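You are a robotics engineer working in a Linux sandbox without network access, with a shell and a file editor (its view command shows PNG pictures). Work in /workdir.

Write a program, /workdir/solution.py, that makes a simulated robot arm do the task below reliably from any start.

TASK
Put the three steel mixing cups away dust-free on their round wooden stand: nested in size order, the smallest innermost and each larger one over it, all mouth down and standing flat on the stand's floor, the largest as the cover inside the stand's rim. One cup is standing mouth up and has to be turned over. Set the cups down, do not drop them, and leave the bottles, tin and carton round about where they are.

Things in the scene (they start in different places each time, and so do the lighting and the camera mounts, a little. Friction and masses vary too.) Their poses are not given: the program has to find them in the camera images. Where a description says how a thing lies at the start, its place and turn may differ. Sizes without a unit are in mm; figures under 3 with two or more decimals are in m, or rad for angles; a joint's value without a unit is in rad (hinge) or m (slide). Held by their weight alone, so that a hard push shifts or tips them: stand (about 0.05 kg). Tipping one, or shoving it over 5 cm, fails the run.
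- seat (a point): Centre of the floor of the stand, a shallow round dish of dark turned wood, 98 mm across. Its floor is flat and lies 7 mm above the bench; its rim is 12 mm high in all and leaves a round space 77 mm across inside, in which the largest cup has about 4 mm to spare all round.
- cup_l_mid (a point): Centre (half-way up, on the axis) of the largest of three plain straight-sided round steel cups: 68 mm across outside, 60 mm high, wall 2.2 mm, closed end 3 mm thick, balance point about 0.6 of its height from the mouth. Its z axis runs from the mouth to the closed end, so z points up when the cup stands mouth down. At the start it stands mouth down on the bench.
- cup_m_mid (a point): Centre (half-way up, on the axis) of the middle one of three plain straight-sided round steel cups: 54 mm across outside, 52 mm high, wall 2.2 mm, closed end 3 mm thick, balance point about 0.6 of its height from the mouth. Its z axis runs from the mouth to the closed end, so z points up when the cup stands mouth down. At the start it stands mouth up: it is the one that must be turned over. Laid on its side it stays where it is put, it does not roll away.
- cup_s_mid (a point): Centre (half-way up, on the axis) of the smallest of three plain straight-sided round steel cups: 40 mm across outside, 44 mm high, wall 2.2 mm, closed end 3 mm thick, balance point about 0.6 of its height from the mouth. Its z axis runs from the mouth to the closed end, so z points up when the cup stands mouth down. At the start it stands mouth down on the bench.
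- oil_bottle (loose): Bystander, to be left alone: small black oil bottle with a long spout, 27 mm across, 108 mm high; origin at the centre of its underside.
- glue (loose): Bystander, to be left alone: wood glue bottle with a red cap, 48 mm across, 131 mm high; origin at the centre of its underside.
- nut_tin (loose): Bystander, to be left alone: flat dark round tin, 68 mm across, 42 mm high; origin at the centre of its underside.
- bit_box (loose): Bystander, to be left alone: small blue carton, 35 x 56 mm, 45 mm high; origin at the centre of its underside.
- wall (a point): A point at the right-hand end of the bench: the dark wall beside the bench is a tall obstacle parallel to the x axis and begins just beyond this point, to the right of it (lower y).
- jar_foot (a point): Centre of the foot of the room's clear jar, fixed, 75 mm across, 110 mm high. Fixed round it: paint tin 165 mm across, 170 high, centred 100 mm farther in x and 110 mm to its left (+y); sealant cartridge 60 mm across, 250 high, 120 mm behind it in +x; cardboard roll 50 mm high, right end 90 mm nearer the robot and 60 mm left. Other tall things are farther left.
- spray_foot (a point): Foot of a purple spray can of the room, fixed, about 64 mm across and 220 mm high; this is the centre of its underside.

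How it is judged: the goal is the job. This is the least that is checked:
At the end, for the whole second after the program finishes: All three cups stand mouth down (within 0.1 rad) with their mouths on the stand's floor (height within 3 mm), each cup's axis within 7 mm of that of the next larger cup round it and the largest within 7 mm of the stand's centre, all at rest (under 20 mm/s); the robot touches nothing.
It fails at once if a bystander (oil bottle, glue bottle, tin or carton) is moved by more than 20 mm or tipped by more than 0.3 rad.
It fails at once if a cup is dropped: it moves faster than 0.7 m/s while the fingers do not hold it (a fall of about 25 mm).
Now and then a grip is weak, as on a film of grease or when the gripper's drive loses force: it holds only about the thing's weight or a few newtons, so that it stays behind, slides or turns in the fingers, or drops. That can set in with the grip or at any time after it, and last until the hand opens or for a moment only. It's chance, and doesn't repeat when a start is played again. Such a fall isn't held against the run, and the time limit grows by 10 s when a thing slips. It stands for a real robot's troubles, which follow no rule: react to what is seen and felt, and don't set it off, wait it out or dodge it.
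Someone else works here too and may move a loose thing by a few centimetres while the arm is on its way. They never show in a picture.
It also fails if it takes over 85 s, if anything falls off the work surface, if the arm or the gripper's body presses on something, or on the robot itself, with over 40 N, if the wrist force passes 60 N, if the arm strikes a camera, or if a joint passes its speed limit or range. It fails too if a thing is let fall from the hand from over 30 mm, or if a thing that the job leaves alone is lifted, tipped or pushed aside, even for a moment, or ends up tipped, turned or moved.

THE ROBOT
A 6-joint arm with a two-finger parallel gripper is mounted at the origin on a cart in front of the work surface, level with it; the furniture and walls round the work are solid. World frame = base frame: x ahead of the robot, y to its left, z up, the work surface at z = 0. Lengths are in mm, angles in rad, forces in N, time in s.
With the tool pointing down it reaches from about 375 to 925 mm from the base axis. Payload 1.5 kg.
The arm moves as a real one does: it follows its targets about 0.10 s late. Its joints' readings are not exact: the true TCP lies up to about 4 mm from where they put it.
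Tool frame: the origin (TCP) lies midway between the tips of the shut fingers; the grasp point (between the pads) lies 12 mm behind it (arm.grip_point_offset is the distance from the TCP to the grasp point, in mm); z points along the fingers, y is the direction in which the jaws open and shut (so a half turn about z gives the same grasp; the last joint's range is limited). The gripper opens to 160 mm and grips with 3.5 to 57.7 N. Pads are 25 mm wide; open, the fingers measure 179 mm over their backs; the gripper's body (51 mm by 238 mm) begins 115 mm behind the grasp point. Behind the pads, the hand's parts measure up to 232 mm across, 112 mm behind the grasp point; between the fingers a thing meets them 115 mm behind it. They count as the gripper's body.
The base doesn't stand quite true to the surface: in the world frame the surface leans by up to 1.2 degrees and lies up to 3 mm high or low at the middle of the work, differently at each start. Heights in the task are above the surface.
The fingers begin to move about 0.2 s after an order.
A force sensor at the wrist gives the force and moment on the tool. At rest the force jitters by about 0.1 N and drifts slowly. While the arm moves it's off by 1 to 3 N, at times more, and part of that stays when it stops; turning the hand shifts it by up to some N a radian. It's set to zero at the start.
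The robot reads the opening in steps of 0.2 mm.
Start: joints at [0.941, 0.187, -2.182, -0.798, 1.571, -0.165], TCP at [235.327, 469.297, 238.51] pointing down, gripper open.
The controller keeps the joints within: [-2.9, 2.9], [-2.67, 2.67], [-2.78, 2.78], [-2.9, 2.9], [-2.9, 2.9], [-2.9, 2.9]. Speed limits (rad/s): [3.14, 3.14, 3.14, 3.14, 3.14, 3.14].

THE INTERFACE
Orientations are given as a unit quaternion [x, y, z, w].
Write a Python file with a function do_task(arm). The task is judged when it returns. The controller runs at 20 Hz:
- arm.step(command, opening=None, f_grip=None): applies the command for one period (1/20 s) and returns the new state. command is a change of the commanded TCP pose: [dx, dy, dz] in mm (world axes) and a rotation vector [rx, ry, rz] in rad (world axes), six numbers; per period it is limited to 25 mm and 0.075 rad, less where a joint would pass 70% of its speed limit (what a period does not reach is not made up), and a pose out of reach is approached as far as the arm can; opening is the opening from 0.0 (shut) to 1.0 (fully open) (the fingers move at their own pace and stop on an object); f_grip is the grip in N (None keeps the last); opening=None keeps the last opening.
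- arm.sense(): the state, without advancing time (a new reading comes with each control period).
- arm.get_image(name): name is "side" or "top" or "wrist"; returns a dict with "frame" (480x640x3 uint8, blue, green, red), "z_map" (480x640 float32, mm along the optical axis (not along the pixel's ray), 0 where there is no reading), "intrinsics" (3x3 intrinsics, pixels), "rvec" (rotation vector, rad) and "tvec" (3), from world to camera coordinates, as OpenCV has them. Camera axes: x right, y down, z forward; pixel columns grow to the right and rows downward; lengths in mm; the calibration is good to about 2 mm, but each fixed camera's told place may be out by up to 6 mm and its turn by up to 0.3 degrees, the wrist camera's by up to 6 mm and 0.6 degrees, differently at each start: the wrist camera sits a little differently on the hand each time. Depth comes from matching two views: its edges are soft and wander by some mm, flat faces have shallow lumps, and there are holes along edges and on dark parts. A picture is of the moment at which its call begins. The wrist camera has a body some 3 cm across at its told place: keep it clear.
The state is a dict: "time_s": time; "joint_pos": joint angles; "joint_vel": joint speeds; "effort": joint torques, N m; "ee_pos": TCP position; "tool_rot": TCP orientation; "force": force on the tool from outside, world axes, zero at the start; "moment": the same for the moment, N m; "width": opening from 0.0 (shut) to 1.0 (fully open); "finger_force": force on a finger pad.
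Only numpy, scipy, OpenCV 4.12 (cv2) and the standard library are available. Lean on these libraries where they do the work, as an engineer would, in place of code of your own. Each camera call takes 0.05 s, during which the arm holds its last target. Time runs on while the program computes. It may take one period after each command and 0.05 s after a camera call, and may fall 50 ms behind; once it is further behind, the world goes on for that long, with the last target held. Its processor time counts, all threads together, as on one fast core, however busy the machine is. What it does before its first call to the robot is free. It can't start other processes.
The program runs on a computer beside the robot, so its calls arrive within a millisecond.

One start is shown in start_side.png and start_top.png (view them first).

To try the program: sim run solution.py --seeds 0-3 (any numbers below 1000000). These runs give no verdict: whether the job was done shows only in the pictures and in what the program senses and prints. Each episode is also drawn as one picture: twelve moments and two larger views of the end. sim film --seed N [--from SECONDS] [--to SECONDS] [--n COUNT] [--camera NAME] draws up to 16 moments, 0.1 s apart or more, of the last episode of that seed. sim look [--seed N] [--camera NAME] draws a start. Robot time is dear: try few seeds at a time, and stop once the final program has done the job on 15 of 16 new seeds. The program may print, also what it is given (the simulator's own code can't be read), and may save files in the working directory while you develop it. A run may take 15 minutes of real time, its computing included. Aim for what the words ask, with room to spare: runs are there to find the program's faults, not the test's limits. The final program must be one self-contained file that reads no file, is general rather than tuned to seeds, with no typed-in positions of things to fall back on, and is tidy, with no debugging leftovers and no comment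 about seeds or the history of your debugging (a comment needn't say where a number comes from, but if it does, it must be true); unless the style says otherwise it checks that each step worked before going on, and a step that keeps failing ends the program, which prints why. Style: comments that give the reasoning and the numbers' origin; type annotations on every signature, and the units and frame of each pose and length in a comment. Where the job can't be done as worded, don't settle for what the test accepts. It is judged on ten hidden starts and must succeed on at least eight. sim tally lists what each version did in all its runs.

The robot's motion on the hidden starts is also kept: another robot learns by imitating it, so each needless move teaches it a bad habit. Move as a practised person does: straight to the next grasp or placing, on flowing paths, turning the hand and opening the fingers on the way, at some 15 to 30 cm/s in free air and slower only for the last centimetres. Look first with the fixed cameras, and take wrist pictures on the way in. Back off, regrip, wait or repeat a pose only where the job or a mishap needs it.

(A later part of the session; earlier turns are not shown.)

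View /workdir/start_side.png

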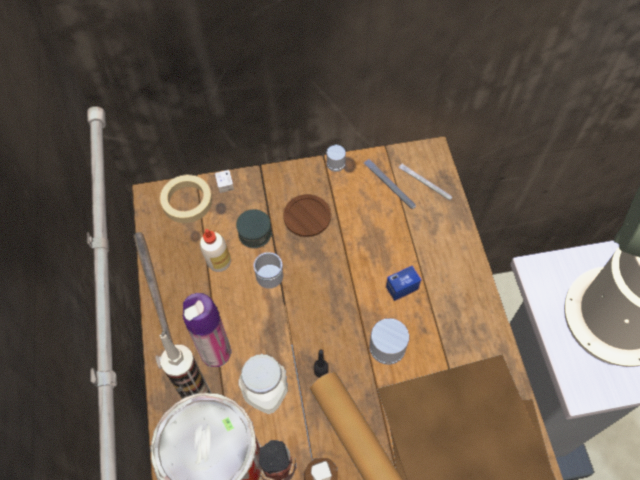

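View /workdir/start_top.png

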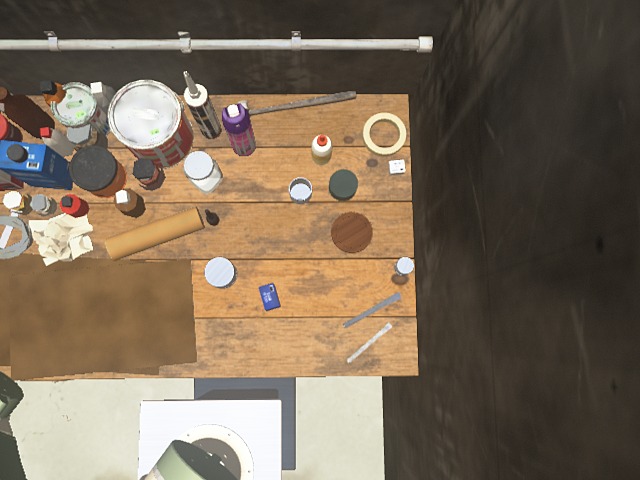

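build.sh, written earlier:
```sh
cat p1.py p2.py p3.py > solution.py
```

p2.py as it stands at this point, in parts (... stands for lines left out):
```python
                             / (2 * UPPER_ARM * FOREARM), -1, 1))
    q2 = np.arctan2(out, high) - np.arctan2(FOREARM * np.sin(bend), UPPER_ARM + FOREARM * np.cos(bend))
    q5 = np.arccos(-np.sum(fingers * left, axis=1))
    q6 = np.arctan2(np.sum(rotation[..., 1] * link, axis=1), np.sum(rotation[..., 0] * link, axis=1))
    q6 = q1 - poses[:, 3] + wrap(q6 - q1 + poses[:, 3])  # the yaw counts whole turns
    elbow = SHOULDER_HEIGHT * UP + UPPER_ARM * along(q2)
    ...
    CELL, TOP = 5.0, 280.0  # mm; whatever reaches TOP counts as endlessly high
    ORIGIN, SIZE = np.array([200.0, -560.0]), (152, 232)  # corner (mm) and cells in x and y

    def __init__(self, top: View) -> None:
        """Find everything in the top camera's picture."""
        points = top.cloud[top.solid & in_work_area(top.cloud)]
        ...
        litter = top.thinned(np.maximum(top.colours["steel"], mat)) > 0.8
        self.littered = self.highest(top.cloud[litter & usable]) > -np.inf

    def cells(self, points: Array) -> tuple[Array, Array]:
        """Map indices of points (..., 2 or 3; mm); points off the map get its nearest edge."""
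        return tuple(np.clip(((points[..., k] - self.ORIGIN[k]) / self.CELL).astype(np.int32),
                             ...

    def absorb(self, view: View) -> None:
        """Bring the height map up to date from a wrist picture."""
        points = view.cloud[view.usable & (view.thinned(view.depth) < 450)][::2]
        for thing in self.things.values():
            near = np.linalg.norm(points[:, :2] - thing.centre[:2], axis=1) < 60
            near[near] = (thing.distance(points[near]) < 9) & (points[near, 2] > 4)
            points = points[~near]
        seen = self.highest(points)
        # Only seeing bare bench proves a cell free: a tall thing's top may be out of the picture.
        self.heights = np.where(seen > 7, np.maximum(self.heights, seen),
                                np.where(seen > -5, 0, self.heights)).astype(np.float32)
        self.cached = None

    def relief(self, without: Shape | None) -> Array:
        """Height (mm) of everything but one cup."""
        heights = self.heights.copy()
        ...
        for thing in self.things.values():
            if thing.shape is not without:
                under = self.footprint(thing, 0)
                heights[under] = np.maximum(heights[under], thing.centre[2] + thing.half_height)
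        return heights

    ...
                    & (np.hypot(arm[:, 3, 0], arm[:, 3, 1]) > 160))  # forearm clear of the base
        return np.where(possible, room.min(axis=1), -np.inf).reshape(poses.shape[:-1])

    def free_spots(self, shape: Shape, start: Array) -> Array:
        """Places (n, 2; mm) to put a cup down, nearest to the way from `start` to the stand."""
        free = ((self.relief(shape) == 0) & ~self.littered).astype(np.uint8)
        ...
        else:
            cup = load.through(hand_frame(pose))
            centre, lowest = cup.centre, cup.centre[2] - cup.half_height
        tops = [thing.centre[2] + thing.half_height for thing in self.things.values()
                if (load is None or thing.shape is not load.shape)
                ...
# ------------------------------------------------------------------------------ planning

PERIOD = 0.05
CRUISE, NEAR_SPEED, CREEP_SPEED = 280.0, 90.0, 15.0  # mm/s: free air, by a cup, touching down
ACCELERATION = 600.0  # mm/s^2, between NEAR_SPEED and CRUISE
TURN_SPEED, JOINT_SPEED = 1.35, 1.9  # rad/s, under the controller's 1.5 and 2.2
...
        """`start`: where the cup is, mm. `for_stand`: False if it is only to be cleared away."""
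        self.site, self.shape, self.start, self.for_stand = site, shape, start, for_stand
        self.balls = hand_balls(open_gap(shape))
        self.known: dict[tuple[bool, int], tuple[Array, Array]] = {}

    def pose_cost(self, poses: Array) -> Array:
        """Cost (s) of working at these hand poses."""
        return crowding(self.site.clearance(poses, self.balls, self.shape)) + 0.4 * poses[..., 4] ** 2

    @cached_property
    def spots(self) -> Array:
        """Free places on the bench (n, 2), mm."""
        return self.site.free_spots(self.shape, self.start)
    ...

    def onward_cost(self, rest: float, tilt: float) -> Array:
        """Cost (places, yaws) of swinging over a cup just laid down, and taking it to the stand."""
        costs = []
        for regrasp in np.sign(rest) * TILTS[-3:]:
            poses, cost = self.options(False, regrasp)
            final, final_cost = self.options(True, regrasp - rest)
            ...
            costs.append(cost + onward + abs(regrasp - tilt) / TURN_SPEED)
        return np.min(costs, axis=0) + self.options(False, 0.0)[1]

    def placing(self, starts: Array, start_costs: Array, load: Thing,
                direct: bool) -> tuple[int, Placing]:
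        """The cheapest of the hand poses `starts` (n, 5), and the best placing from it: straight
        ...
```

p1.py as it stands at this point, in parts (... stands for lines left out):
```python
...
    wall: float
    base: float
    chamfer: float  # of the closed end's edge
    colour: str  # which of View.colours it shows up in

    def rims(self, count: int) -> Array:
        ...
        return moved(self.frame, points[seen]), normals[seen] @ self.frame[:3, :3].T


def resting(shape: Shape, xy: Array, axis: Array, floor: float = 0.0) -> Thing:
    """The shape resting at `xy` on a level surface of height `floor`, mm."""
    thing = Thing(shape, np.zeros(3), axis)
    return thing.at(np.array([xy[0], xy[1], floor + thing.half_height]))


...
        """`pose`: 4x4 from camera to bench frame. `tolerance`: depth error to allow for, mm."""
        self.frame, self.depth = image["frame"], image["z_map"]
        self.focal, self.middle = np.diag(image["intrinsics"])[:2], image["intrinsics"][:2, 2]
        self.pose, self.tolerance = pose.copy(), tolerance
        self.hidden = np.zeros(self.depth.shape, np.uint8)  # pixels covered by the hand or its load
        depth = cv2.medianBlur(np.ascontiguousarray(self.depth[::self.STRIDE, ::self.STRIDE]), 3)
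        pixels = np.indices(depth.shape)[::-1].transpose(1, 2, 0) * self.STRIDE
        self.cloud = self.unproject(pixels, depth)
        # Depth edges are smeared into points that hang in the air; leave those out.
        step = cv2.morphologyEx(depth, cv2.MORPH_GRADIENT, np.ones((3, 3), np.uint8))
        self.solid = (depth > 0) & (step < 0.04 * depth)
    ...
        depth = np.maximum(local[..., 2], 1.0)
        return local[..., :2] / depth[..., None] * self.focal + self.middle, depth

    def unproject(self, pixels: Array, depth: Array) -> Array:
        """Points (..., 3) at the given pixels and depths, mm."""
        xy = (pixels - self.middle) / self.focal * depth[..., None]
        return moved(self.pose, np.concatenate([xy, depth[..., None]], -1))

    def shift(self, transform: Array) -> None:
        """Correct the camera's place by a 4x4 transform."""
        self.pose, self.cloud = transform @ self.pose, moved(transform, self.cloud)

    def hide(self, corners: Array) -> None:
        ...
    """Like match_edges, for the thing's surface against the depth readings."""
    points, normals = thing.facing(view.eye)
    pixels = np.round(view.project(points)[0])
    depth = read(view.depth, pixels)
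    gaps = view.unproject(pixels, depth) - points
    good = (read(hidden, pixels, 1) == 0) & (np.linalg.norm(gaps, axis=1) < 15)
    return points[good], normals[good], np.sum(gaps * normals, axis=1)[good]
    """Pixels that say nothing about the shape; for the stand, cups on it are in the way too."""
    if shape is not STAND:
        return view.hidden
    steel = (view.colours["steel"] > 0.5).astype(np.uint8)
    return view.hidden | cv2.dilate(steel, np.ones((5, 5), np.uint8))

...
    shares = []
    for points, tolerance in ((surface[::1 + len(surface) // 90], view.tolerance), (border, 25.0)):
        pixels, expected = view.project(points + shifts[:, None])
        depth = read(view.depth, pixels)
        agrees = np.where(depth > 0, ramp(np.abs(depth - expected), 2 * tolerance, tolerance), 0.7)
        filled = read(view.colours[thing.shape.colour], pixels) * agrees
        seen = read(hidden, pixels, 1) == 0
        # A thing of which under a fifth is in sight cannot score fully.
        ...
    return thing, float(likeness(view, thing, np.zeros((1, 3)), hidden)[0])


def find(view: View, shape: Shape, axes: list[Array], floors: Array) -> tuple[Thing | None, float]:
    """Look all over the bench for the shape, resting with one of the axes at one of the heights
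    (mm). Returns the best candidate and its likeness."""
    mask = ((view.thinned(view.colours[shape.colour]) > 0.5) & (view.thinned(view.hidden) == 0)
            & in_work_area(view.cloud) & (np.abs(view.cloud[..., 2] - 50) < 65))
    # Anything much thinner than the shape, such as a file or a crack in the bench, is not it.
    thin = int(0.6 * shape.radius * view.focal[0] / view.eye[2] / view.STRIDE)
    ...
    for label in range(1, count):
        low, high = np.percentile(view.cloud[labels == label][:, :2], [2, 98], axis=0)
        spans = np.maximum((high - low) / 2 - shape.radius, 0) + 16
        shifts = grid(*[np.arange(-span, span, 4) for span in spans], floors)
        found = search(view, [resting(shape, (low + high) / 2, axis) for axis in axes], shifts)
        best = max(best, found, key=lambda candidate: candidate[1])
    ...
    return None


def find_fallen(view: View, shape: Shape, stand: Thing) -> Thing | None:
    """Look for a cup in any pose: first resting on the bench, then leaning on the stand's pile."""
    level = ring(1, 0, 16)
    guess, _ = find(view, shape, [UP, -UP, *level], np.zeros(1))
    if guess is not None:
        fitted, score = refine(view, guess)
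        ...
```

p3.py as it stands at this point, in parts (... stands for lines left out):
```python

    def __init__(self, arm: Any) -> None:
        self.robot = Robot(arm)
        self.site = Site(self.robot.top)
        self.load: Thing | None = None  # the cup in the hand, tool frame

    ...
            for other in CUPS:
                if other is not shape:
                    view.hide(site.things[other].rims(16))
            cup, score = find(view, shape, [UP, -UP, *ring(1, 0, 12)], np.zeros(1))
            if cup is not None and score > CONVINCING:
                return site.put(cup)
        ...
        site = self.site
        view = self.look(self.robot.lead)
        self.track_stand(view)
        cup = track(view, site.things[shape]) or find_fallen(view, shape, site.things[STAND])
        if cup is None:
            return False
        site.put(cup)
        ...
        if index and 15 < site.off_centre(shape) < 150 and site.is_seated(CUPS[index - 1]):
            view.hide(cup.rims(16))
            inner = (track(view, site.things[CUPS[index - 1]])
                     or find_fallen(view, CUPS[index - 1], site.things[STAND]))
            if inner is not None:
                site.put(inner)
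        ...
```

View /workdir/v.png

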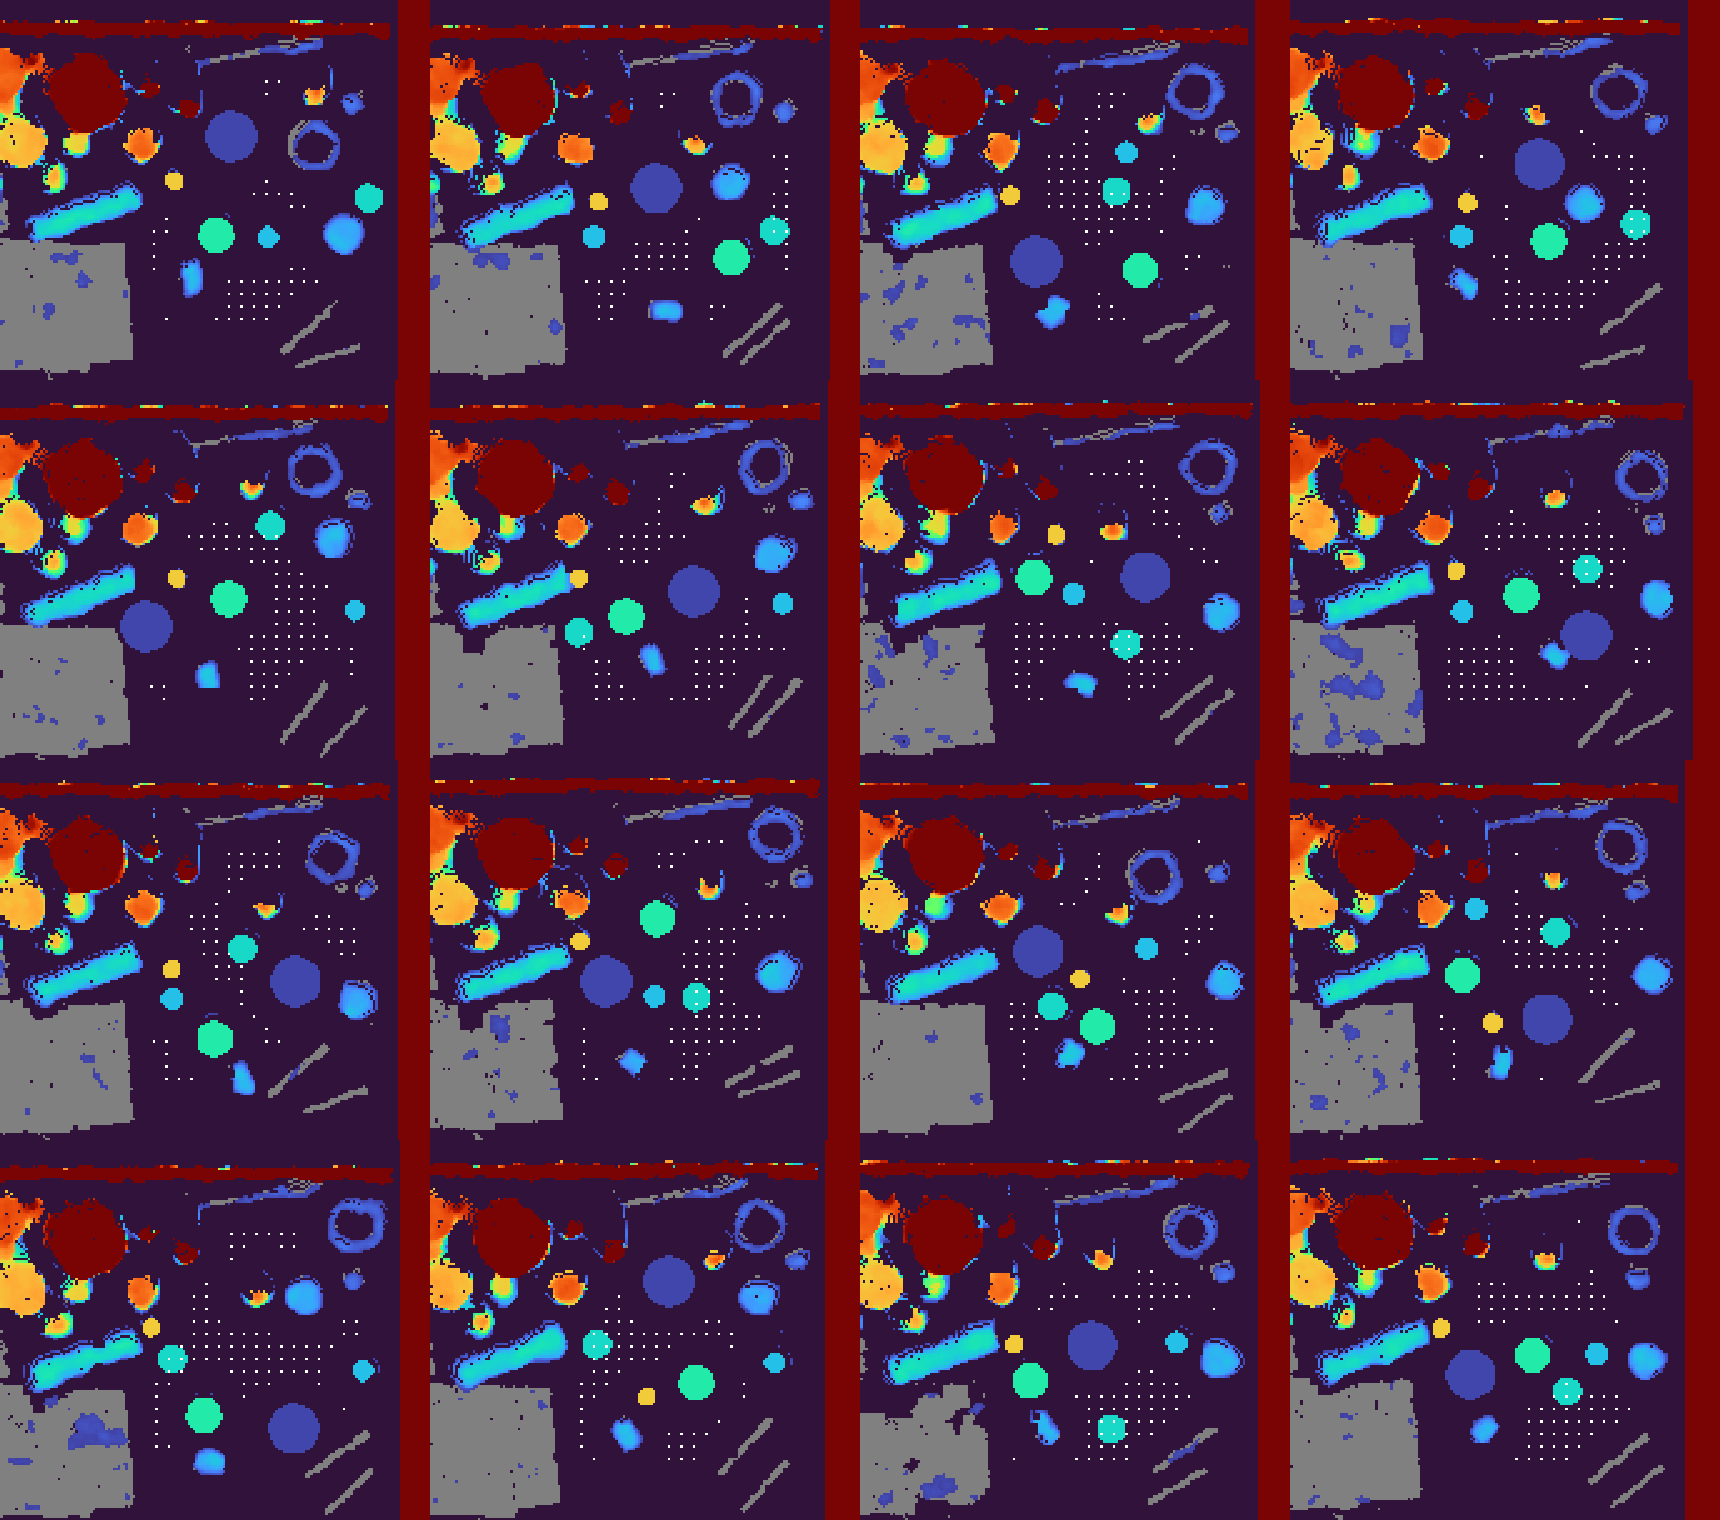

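```bash
cd /workdir; cat > ed.py <<'E'
def edit(f,*pairs):
    s=open(f).read()
    for a,b in zip(pairs[::2],pairs[1::2]):
        assert s.count(a)==1,(f,s.count(a),a)
        s=s.replace(a,b)
    open(f,'w').write(s)
def between(f,a,b,new):
    s=open(f).read();i=s.index(a);j=s.index(b,i);open(f,'w').write(s[:i]+new+s[j:])
E
python3 - <<'E'
from ed import *
edit('p2.py','q6 = np.arctan2(np.sum(rotation[..., 1]','q6 = np.arctan2(-np.sum(rotation[..., 1]',
'+ 0.4 * poses[..., 4] ** 2','+ lean ** 2 + lean ** 4',
'''        """Cost (s) of working at these hand poses."""
''','''        """Cost (s) of working at these hand poses; an upright hand sees and holds best."""
        lean = poses[..., 4]
''','[:100]]','[:70]]','280.0, 90.0, 15.0','280.0, 105.0, 15.0',
'''        self.known: dict[tuple[bool, int], tuple[Array, Array]] = {}
''','''        self.known: dict[tuple[bool, int], tuple[Array, Array]] = {}
        self.onward: dict[float, Array] = {}
''')
between('p2.py','        costs = []\n        for regrasp','    def placing(self','''        regrasps = np.sign(rest) * TILTS[-3:]
        for regrasp in set(regrasps) - set(self.onward):
            poses, cost = self.options(False, regrasp)
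            final, final_cost = self.options(True, regrasp - rest)
            few = np.argsort(final_cost[0])[:12]
            self.onward[regrasp] = cost + self.options(False, 0.0)[1] + np.min(
                carrying_effort(poses[:, :, None], final[0, few]) + final_cost[0, few], axis=-1)
        return np.min([self.onward[regrasp] + abs(regrasp - tilt) / TURN_SPEED
                       for regrasp in regrasps], axis=0)

''')
between('p2.py','    def __init__(self, top: View)','    def cells(','''    def __init__(self, top: View, side: View) -> None:
        """Find everything in the fixed cameras' pictures."""
        self.things: dict[Shape, Thing] = {}
        self.cached: tuple[Shape | None, Array] | None = None
        points = top.cloud[top.solid & in_work_area(top.cloud)]
        self.wall = float(np.median(points[(points[:, 2] > self.TOP) & (points[:, 2] < 500), 1]))
        for shape, axis in ((CUPS[0], UP), (CUPS[1], -UP), (CUPS[2], UP), (STAND, -UP)):
            thing, score = find(top, shape, [axis], self.wall)
            if thing is None or score < 0.55:
                raise GiveUp(f"the {shape.name} is not to be seen")
            self.things[shape] = thing
        # The two cameras disagree by up to some 20 mm; half-way between them is the best guess.
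        steps = np.arange(-24, 25, 3)
        half = np.median([search(side, [thing], grid(steps, steps, np.zeros(1)))[0].centre - thing.centre
                          for thing in self.things.values()], axis=0) / 2
        top.shift(rigid(np.eye(3), half))
        side.shift(rigid(np.eye(3), -half))
        self.things = {shape: thing.at(thing.centre + half) for shape, thing in self.things.items()}
        self.wall += half[1]

        heights = np.maximum(*[self.highest(self.others(view.cloud[view.solid], 14)) for view in (top, side)])
        heights = np.where(heights > 12, heights, 0).astype(np.float32)
        # From so far off, depth loses the edges and thin tips of tall things: pad them.
        tall = cv2.dilate(np.where(heights > 75, heights + 25, 0), np.ones((3, 3), np.uint8))
        self.heights = np.maximum(heights, tall)
        oil, _ = find(top, OIL_BODY, [UP], self.wall)  # so thin that only its colour shows it
        if oil is not None:
            self.heights[self.footprint(oil, 2)] = OIL_HEIGHT
        # Files and the mat are too flat for the height map, but no place to lay a cup.
        mat = cv2.morphologyEx(top.colour("brown"), cv2.MORPH_OPEN, np.ones((11, 11), np.uint8))
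        litter = top.thinned(np.maximum(top.colour("steel"), mat)) > 0.8
        self.littered = self.highest(self.others(top.cloud[litter & top.solid], 14)) > -np.inf

    def others(self, points: Array, margin: float) -> Array:
        """The points (n, 3) that are over `margin` mm from the cups, the stand and the wall."""
        keep = (points[:, 1] > self.wall + 1.5 * margin) & (points[:, 2] < self.TOP + 20)
        for thing in self.things.values():
            near = np.flatnonzero((np.abs(points[:, 0] - thing.centre[0]) < 50 + margin)
                                  & (np.abs(points[:, 1] - thing.centre[1]) < 50 + margin))
            keep[near] &= thing.distance(points[near]) > margin
        return points[keep]

''')
between('p2.py','        points = view.cloud[view.usable & (view.thinned','        # Only seeing','''        seen = self.highest(self.others(view.cloud[view.usable & (view.thinned(view.depth) < 450)], 7))
''')
between('p2.py','    def relief(','    def free_spots','''    def relief(self, *without: Shape | None) -> Array:
        """Height (mm) of everything but the named things."""
        heights = self.heights.copy()
        heights[:, :int((self.wall - self.ORIGIN[1]) / self.CELL) + 1] = self.TOP + self.CELL
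        for thing in self.things.values():
            if thing.shape not in without:
                under = self.footprint(thing, 0)
                heights[under] = np.maximum(heights[under], thing.centre[2] + thing.half_height)
        return heights

    def distances(self, without: Shape | None) -> Array:
        """Squared distance in cells, up to 255, to all but the bench, the stand and one cup.

        Indexed by level, x and y. Bytes keep it quick enough to redo while the arm moves."""
        if self.cached is None or self.cached[0] is not without:
            heights = self.relief(without, STAND)
            flat = np.zeros((int(self.TOP / self.CELL), heights.size), np.uint8)
            for level in range(len(flat)):
                free = (heights < (level + 0.5) * self.CELL).view(np.uint8)
                across = cv2.distanceTransform(free, cv2.DIST_L2, 3)
                flat[level] = cv2.convertScaleAbs(across * across).ravel()
            squared = flat.copy()
            for below in range(1, 16):
                squared[below:] = cv2.min(squared[below:], cv2.add(flat[:-below], below ** 2))
            self.cached = (without, squared.reshape(-1, *self.SIZE))
        return self.cached[1]

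    def clearance(self, poses: Array, balls: Array, without: Shape | None) -> Array:
        """Least room round the arm and hand at poses (..., 5); -inf where it can't get there.

        In mm, but counted for more where the surroundings are known better than the map."""
        flat = poses.reshape(-1, 5)
        joints, arm = arm_posture(flat)
        possible = (np.all((joints > JOINT_LOW) & (joints < JOINT_HIGH), axis=1)
                    & (np.hypot(arm[:, 3, 0], arm[:, 3, 1]) > 160))  # forearm clear of the base
        flat = flat[possible]
        hand = (hand_rotation(flat).reshape(-1, 3) @ balls[:, :3].T).reshape(-1, 3, len(balls))
        centres = np.concatenate([hand.transpose(0, 2, 1) + flat[:, None, :3], arm[possible]],
                                 axis=1, dtype=np.float32)
        radii = np.concatenate([balls[:, 3], ARM_RADII], dtype=np.float32)
        in_sight = np.concatenate([balls[:, 2] > -50, np.zeros(len(ARM_RADII), bool)])
        field, cells = self.distances(without), self.cells(centres)
        level = np.clip((centres[..., 2] / self.CELL).astype(np.int32), 0, len(field) - 1)
        millimetres = np.append((np.sqrt(np.arange(255)) - 0.5) * self.CELL, 200).astype(np.float32)
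        room = (millimetres[field[(level, *cells)]] - radii) * np.where(in_sight, 1.7, 1).astype(np.float32)
        ground = np.float32(STAND.height) * self.footprint(self.things[STAND], 6)
        room = np.minimum(room, 4 * (centres[..., 2] - radii - ground[cells]))
        least = np.full(len(possible), -np.inf)
        least[possible] = room.min(axis=1)
        return least.reshape(poses.shape[:-1])

''')
between('p1.py','    @cached_property\n    def colours','\n\ndef read(','''    def colour(self, name: str) -> Array:
        """How much each pixel looks like "steel", "brown" wood or "black" plastic, 0..1."""
        if name not in self.colours:
            light = self.channels["light"]
            tint = self.channels["warm"] / (light + 0.01)
            if name == "steel":  # grey: neither warm like wood, blue like the carton nor dark
                self.colours[name] = ramp(np.abs(tint + 0.2), 0.85, 0.65) * ramp(light, 0.4, 0.55)
            elif name == "brown":
                self.colours[name] = ramp(light, 0.85, 0.72) * ramp(tint, 0.5, 0.7)
            else:
                self.colours[name] = ramp(light, 0.7, 0.55)
        return self.colours[name]
''')
edit('p1.py','# which of View.colours it shows up in','# as View.colour names it',
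'view.colours["steel"]','view.colour("steel")','view.colours[thing.shape.colour]','view.colour(thing.shape.colour)','view.colours[shape.colour]','view.colour(shape.colour)',
'''        depth = cv2.medianBlur(''','''        self.colours: dict[str, Array] = {}
        depth = cv2.medianBlur(''',
'''def find(view: View, shape: Shape, axes: list[Array], floors: Array) -> tuple[Thing | None, float]:
    """Look all over the bench for the shape, resting with one of the axes at one of the heights
    (mm). Returns the best candidate and its likeness."""''','''def find(view: View, shape: Shape, axes: list[Array], wall: float) -> tuple[Thing | None, float]:
    """Look for the shape resting on the bench with one of the axes, anywhere left of y = `wall`
    (mm). Returns the best candidate and its likeness."""''',
'''(np.abs(view.cloud[..., 2] - 50) < 65))''','''(view.cloud[..., 1] > wall + 20)
            & (np.abs(view.cloud[..., 2] - 30) < 45))''','for span in spans], floors)','for span in spans], np.zeros(1))',
'def find_fallen(view: View, shape: Shape, stand: Thing) -> Thing | None:','def find_fallen(view: View, shape: Shape, stand: Thing, wall: float) -> Thing | None:',
'[UP, -UP, *level], np.zeros(1))','[UP, -UP, *level], wall)',
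'''def resting(shape: Shape, xy: Array, axis: Array, floor: float = 0.0) -> Thing:
    """The shape resting at `xy` on a level surface of height `floor`, mm."""''','''def resting(shape: Shape, xy: Array, axis: Array) -> Thing:
    """The shape resting on the bench at `xy`, mm."""''','floor + thing.half_height','thing.half_height',
'''        pixels = np.indices(depth.shape)[::-1].transpose(1, 2, 0) * self.STRIDE
        self.cloud = self.unproject(pixels, depth)
''','''        rows, columns = self.STRIDE * np.indices(depth.shape, np.float32)
        self.cloud = self.unproject(columns, rows, depth)
''','''    def unproject(self, pixels: Array, depth: Array) -> Array:
        """Points (..., 3) at the given pixels and depths, mm."""
        xy = (pixels - self.middle) / self.focal * depth[..., None]
        return moved(self.pose, np.concatenate([xy, depth[..., None]], -1))
''','''    def unproject(self, columns: Array, rows: Array, depth: Array) -> Array:
        """Points (..., 3) at the given pixels and depths, mm."""
        rays = np.dstack([columns * depth, rows * depth, depth]).astype(np.float32)
        to_bench = np.column_stack([self.pose[:3, :3] @ self.inverse_intrinsics, self.eye])
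        return cv2.transform(rays, to_bench).reshape(*depth.shape, 3)
''','''        self.pose, self.tolerance =''','''        self.inverse_intrinsics = np.linalg.inv(image["intrinsics"])
        self.pose, self.tolerance =''',
'transform @ self.pose, moved(transform, self.cloud)','transform @ self.pose, cv2.transform(self.cloud, transform[:3])',
'''    depth = read(view.depth, pixels)
    gaps = view.unproject(pixels, depth) - points''','''    gaps = view.unproject(*pixels.T, read(view.depth, pixels)) - points''')
s=open('p3.py').read()
s=s.replace('site.things[STAND])\n        if cup is None','site.things[STAND], site.wall)\n        if cup is None').replace('CUPS[index - 1], site.things[STAND]))','CUPS[index - 1], site.things[STAND], site.wall))').replace('*ring(1, 0, 12)], np.zeros(1))','*ring(1, 0, 12)], site.wall)').replace('Site(self.robot.top)','Site(self.robot.top, self.robot.fixed_view("side"))')
open('p3.py','w').write(s)
edit('t6.py','S=Site(v)',"v2=View(d['side'],camera_pose(d['side']),12);v2.shift(bench_frame(v2));S=Site(v,v2)")
E
sh build.sh;OMP_NUM_THREADS=1 python3 t6.py
```

View /workdir/v.png

```text
[-1. -0. -3. -5.  2. -1.]
[-0.  0. -0. -2.  1.  0.]
[-1. -0.  0.  1.  2. -0.]
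[ 1.  1.  3.  4. -1.  1.]
0 wall -499 0.26
FAIL there is no clear way
1 wall -501 0.33
   small [488. -26.  14.  15.   0.] [ 586. -152.   21.   15.    0.] clr [35. 35. 26. 26.] T 2.75 1.65 zmax [240. 149.] cpu 0.09 0.07
   middl [ 501. -393.   15.   90.  -30.] [445. -50.  21.  90.  60.] clr [14. 14. 16. 20.] T 2.15 1.95 zmax [ 93. 103.] cpu 0.17 0.06
   middl [445. -64.  19.  90. -45.] [ 590. -145.   30.   60.   45.] clr [17. 31. 16. 25.] T 1.45 2.15 zmax [ 21. 107.] cpu 0.09 0.0
   large [ 446. -301.   24.   75.    0.] [ 586. -152.   31.   90.    0.] clr [22. 34. 25. 25.] T 1.85 1.8 zmax [101. 108.] cpu 0.09 0.06
2 wall -494 0.27
   small [ 658. -235.   14.  120.    0.] [440. -55.  21. 120.   0.] clr [24. 24. 27. 32.] T 3.75 1.8 zmax [243. 105.] cpu 0.09 0.08
   middl [ 581. -206.   17.   75.   45.] [ 488. -186.   19.   45.  -45.] clr [28. 32. 24. 24.] T 1.95 1.85 zmax [ 94. 104.] cpu 0.2 0.07
   middl [ 497. -177.   19.   45.   45.] [440. -63.  30.  90. -45.] clr [20. 20. 18. 18.] T 1.2 2.15 zmax [19. 99.] cpu 0.09 0.0
   large [ 422. -262.   24.   75.    0.] [440. -55.  31.  75.   0.] clr [21. 38. 25. 25.] T 1.8 1.8 zmax [101. 108.] cpu 0.1 0.06
3 wall -495 0.29
   small [494. -38.  15.  30.  15.] [ 637. -196.   22.   15.   15.] clr [25. 25. 25. 25.] T 3.05 1.8 zmax [258. 149.] cpu 0.09 0.06
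   middl [ 508. -395.   17.   45.  -45.] [ 378. -276.   19.   30.   45.] clr [25. 27. 31. 37.] T 2.05 1.65 zmax [95. 55.] cpu 0.17 0.07
   middl [ 367. -282.   19.   30.  -45.] [ 641. -193.   30.   30.   45.] clr [30. 30. 25. 25.] T 1.2 2.2 zmax [ 19. 126.] cpu 0.08 0.0
   large [ 480. -211.   24.   90.   15.] [ 636. -194.   31.   60.   15.] clr [25. 25. 23. 23.] T 1.95 1.65 zmax [102. 109.] cpu 0.09 0.06
4 wall -494 0.29
   small [ 501. -413.   14.   90.    0.] [470.   5.  21.  90.   0.] clr [28. 28. 31. 31.] T 4.05 2.2 zmax [255.  93.] cpu 0.09 0.07
   middl [ 677. -238.   17.   45.   45.] [ 393. -238.   19.   75.  -45.] clr [13. 13. 18. 30.] T 2.45 1.8 zmax [141.  74.] cpu 0.19 0.06
   middl [ 396. -226.   19.   75.   45.] [472.  -3.  30. 105. -45.] clr [29. 29. 18. 18.] T 1.2 2.1 zmax [19. 99.] cpu 0.08 0.0
   large [ 525. -160.   24.   90.    0.] [470.   5.  31.  75.   0.] clr [14. 31. 21. 25.] T 1.85 1.85 zmax [136. 135.] cpu 0.08 0.06
5 wall -497 0.32
   small [ 515. -404.   14.   75.    0.] [ 540. -226.   21.   75.    0.] clr [32. 32. 32. 32.] T 4.0 1.3 zmax [241.  59.] cpu 0.09 0.06
   middl [457.  -5.  17.  90. -45.] [ 397. -223.   19.   75.   45.] clr [21. 21. 23. 34.] T 2.0 1.85 zmax [ 94. 104.] cpu 0.18 0.06
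   middl [ 394. -235.   19.   75.  -45.] [ 542. -218.   30.   75.   45.] clr [23. 23. 27. 29.] T 1.2 2.0 zmax [19. 99.] cpu 0.08 0.0
   large [491. -89.  24.  45.  15.] [ 543. -226.   31.    0.   15.] clr [23. 38. 24. 24.] T 1.75 1.7 zmax [102. 115.] cpu 0.11 0.07
6 wall -502 0.28
   small [ 534. -126.   14.   45.    0.] [ 567. -270.   21.    0.    0.] clr [22. 22. 25. 32.] T 3.1 1.3 zmax [240.  76.] cpu 0.11 0.07
   middl [ 426. -238.   17.   45.  -45.] [ 450. -204.   19.   60.   45.] clr [23. 23. 29. 35.] T 1.85 1.8 zmax [ 94. 104.] cpu 0.21 0.07
   middl [ 443. -215.   19.   60.  -45.] [ 573. -264.   30.   45.   45.] clr [30. 30. 28. 28.] T 1.2 2.05 zmax [19. 99.] cpu 0.1 0.0
   large [570. -43.  26.  45.  30.] [ 572. -272.   33.  -15.   30.] clr [15. 15. 23. 23.] T 1.9 2.05 zmax [104. 137.] cpu 0.1 0.07
7 wall -505 0.26
   small [496. -44.  14.  45.   0.] [ 449. -293.   21.  -30.    0.] clr [26. 26. 29. 32.] T 2.8 1.75 zmax [240. 105.] cpu 0.09 0.06
   middl [ 584. -289.   15.   60.   30.] [423. -51.  21. 105. -60.] clr [ 20.  30. -inf -inf] T 2.2 2.0 zmax [ 93. 117.] cpu 0.16 0.06
FAIL there is no clear way
8 wall -496 0.23
   small [483. -43.  14.  15.   0.] [ 518. -289.   21.  -15.    0.] clr [31. 31. 31. 32.] T 2.8 1.7 zmax [240. 105.] cpu 0.08 0.07
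   middl [ 587. -175.   17.   60.   45.] [ 387. -261.   19.   30.  -45.] clr [15. 15. 17. 17.] T 2.2 1.75 zmax [114.  74.] cpu 0.17 0.07
   middl [ 399. -253.   21.   30.   60.] [ 512. -289.   28.    0.  -30.] clr [17. 26. 25. 25.] T 1.4 2.25 zmax [21. 98.] cpu 0.08 0.0
   large [ 401. -130.   24.   60.  -15.] [ 515. -290.   31.   15.  -15.] clr [20. 20. 24. 24.] T 1.9 1.95 zmax [101. 136.] cpu 0.08 0.06
9 wall -495 0.25
   small [ 486. -147.   14.   60.    0.] [515. -49.  21.  60.   0.] clr [36. 36. 32. 32.] T 3.15 1.05 zmax [240.  59.] cpu 0.1 0.08
   middl [ 478. -237.   17.   60.  -45.] [ 425. -197.   19.   60.   45.] clr [30. 30. 29. 29.] T 1.85 1.6 zmax [94. 55.] cpu 0.2 0.07
   middl [ 418. -208.   19.   60.  -45.] [520. -42.  30.  60.  45.] clr [34. 36. 28. 28.] T 1.2 2.05 zmax [19. 99.] cpu 0.09 0.0
   large [ 641. -149.   24.   75.   15.] [515. -46.  31.  90.  15.] clr [17. 17. 23. 23.] T 1.7 1.65 zmax [102. 109.] cpu 0.1 0.07
10 wall -492 0.25
   small [ 582. -272.   14.   45.    0.] [577. -54.  21.  45.   0.] clr [14. 14. 15. 32.] T 3.7 1.7 zmax [243. 119.] cpu 0.09 0.07
FAIL there is no clear way
11 wall -493 0.24
   small [ 667.  -68.   15. -135.  -15.] [ 445. -211.   22. -135.  -15.] clr [14. 14. 18. 25.] T 3.4 1.65 zmax [243.  76.] cpu 0.08 0.06
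   middl [ 618. -220.   17.  -90.  -45.] [ 511. -305.   19. -165.   45.] clr [20. 21. 24. 42.] T 1.9 2.1 zmax [ 95. 104.] cpu 0.15 0.06
   middl [ 523. -302.   19. -165.  -45.] [ 435. -215.   30. -165.   45.] clr [28. 28. 25. 25.] T 1.25 2.0 zmax [19. 99.] cpu 0.08 0.0
   large [ 532.  -44.   24. -135.    0.] [ 443. -213.   31. -165.    0.] clr [23. 38. 25. 25.] T 2.0 2.0 zmax [152. 153.] cpu 0.11 0.07
12 wall -501 0.32
   small [ 508. -426.   14.   90.    0.] [ 393. -288.   21.   90.    0.] clr [29. 29. 29. 32.] T 4.1 1.3 zmax [255.  59.] cpu 0.09 0.06
   middl [536. -39.  17.  45.  45.] [ 495. -245.   19.   90.  -45.] clr [25. 25. 21. 31.] T 2.2 1.8 zmax [94. 55.] cpu 0.2 0.06
   middl [ 495. -232.   19.   90.   45.] [ 390. -296.   30.   75.  -45.] clr [22. 22. 24. 25.] T 1.2 2.0 zmax [19. 99.] cpu 0.08 0.0
   large [ 417. -108.   24.   60.    0.] [ 393. -288.   31.    0.    0.] clr [23. 25. 25. 25.] T 1.75 1.85 zmax [101. 115.] cpu 0.08 0.06
13 wall -495 0.17
   small [ 522. -391.   14.   75.    0.] [ 682. -181.   21.  105.    0.] clr [36. 36. 23. 31.] T 3.95 1.65 zmax [241.  76.] cpu 0.09 0.06
   middl [556. -41.  15. 120. -30.] [ 380. -249.   21.   30.   60.] clr [ 8. 10. 17. 30.] T 2.05 2.45 zmax [140. 163.] cpu 0.16 0.06
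   middl [ 369. -256.   17.   30.  -30.] [ 691. -176.   32.   30.   60.] clr [19. 19. 15. 15.] T 2.8 2.3 zmax [206. 128.] cpu 0.08 0.06
   large [ 479. -231.   24.   60.   15.] [ 682. -178.   31.   90.   15.] clr [11. 24. 24. 24.] T 2.15 1.85 zmax [154. 115.] cpu 0.09 0.07
14 wall -493 0.17
   small [ 554. -332.   14.   60.    0.] [ 548. -162.   21.   60.    0.] clr [36. 36. 32. 32.] T 3.8 1.25 zmax [240.  59.] cpu 0.1 0.07
   middl [ 377. -207.   17.   60.  -45.] [ 422. -169.   19.   75.   45.] clr [21. 26. 30. 34.] T 1.8 1.8 zmax [ 94. 104.] cpu 0.18 0.06
   middl [ 419. -182.   19.   75.  -45.] [ 550. -154.   30.   75.   45.] clr [28. 28. 25. 25.] T 1.2 2.0 zmax [19. 99.] cpu 0.08 0.0
   large [480. -36.  24.  45.  15.] [ 551. -161.   31.   15.   15.] clr [23. 38. 24. 24.] T 1.75 1.65 zmax [102. 115.] cpu 0.11 0.07
15 wall -496 0.16
   small [ 524. -316.   14.   75.    0.] [483. -63.  21.  75.   0.] clr [26. 26. 29. 32.] T 3.7 1.8 zmax [240. 119.] cpu 0.09 0.07
   middl [ 454. -249.   17.   60.   45.] [ 393. -190.   19.   75.  -45.] clr [25. 28. 24. 24.] T 1.8 1.7 zmax [94. 74.] cpu 0.18 0.07
   middl [ 396. -178.   19.   75.   45.] [485. -72.  30. 105. -45.] clr [24. 42. 20. 20.] T 1.2 2.05 zmax [19. 99.] cpu 0.12 0.0
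   large [ 522. -190.   24.   75.  -15.] [482. -66.  31.  75. -15.] clr [19. 29. 24. 24.] T 1.65 1.6 zmax [102. 115.] cpu 0.1 0.07
```

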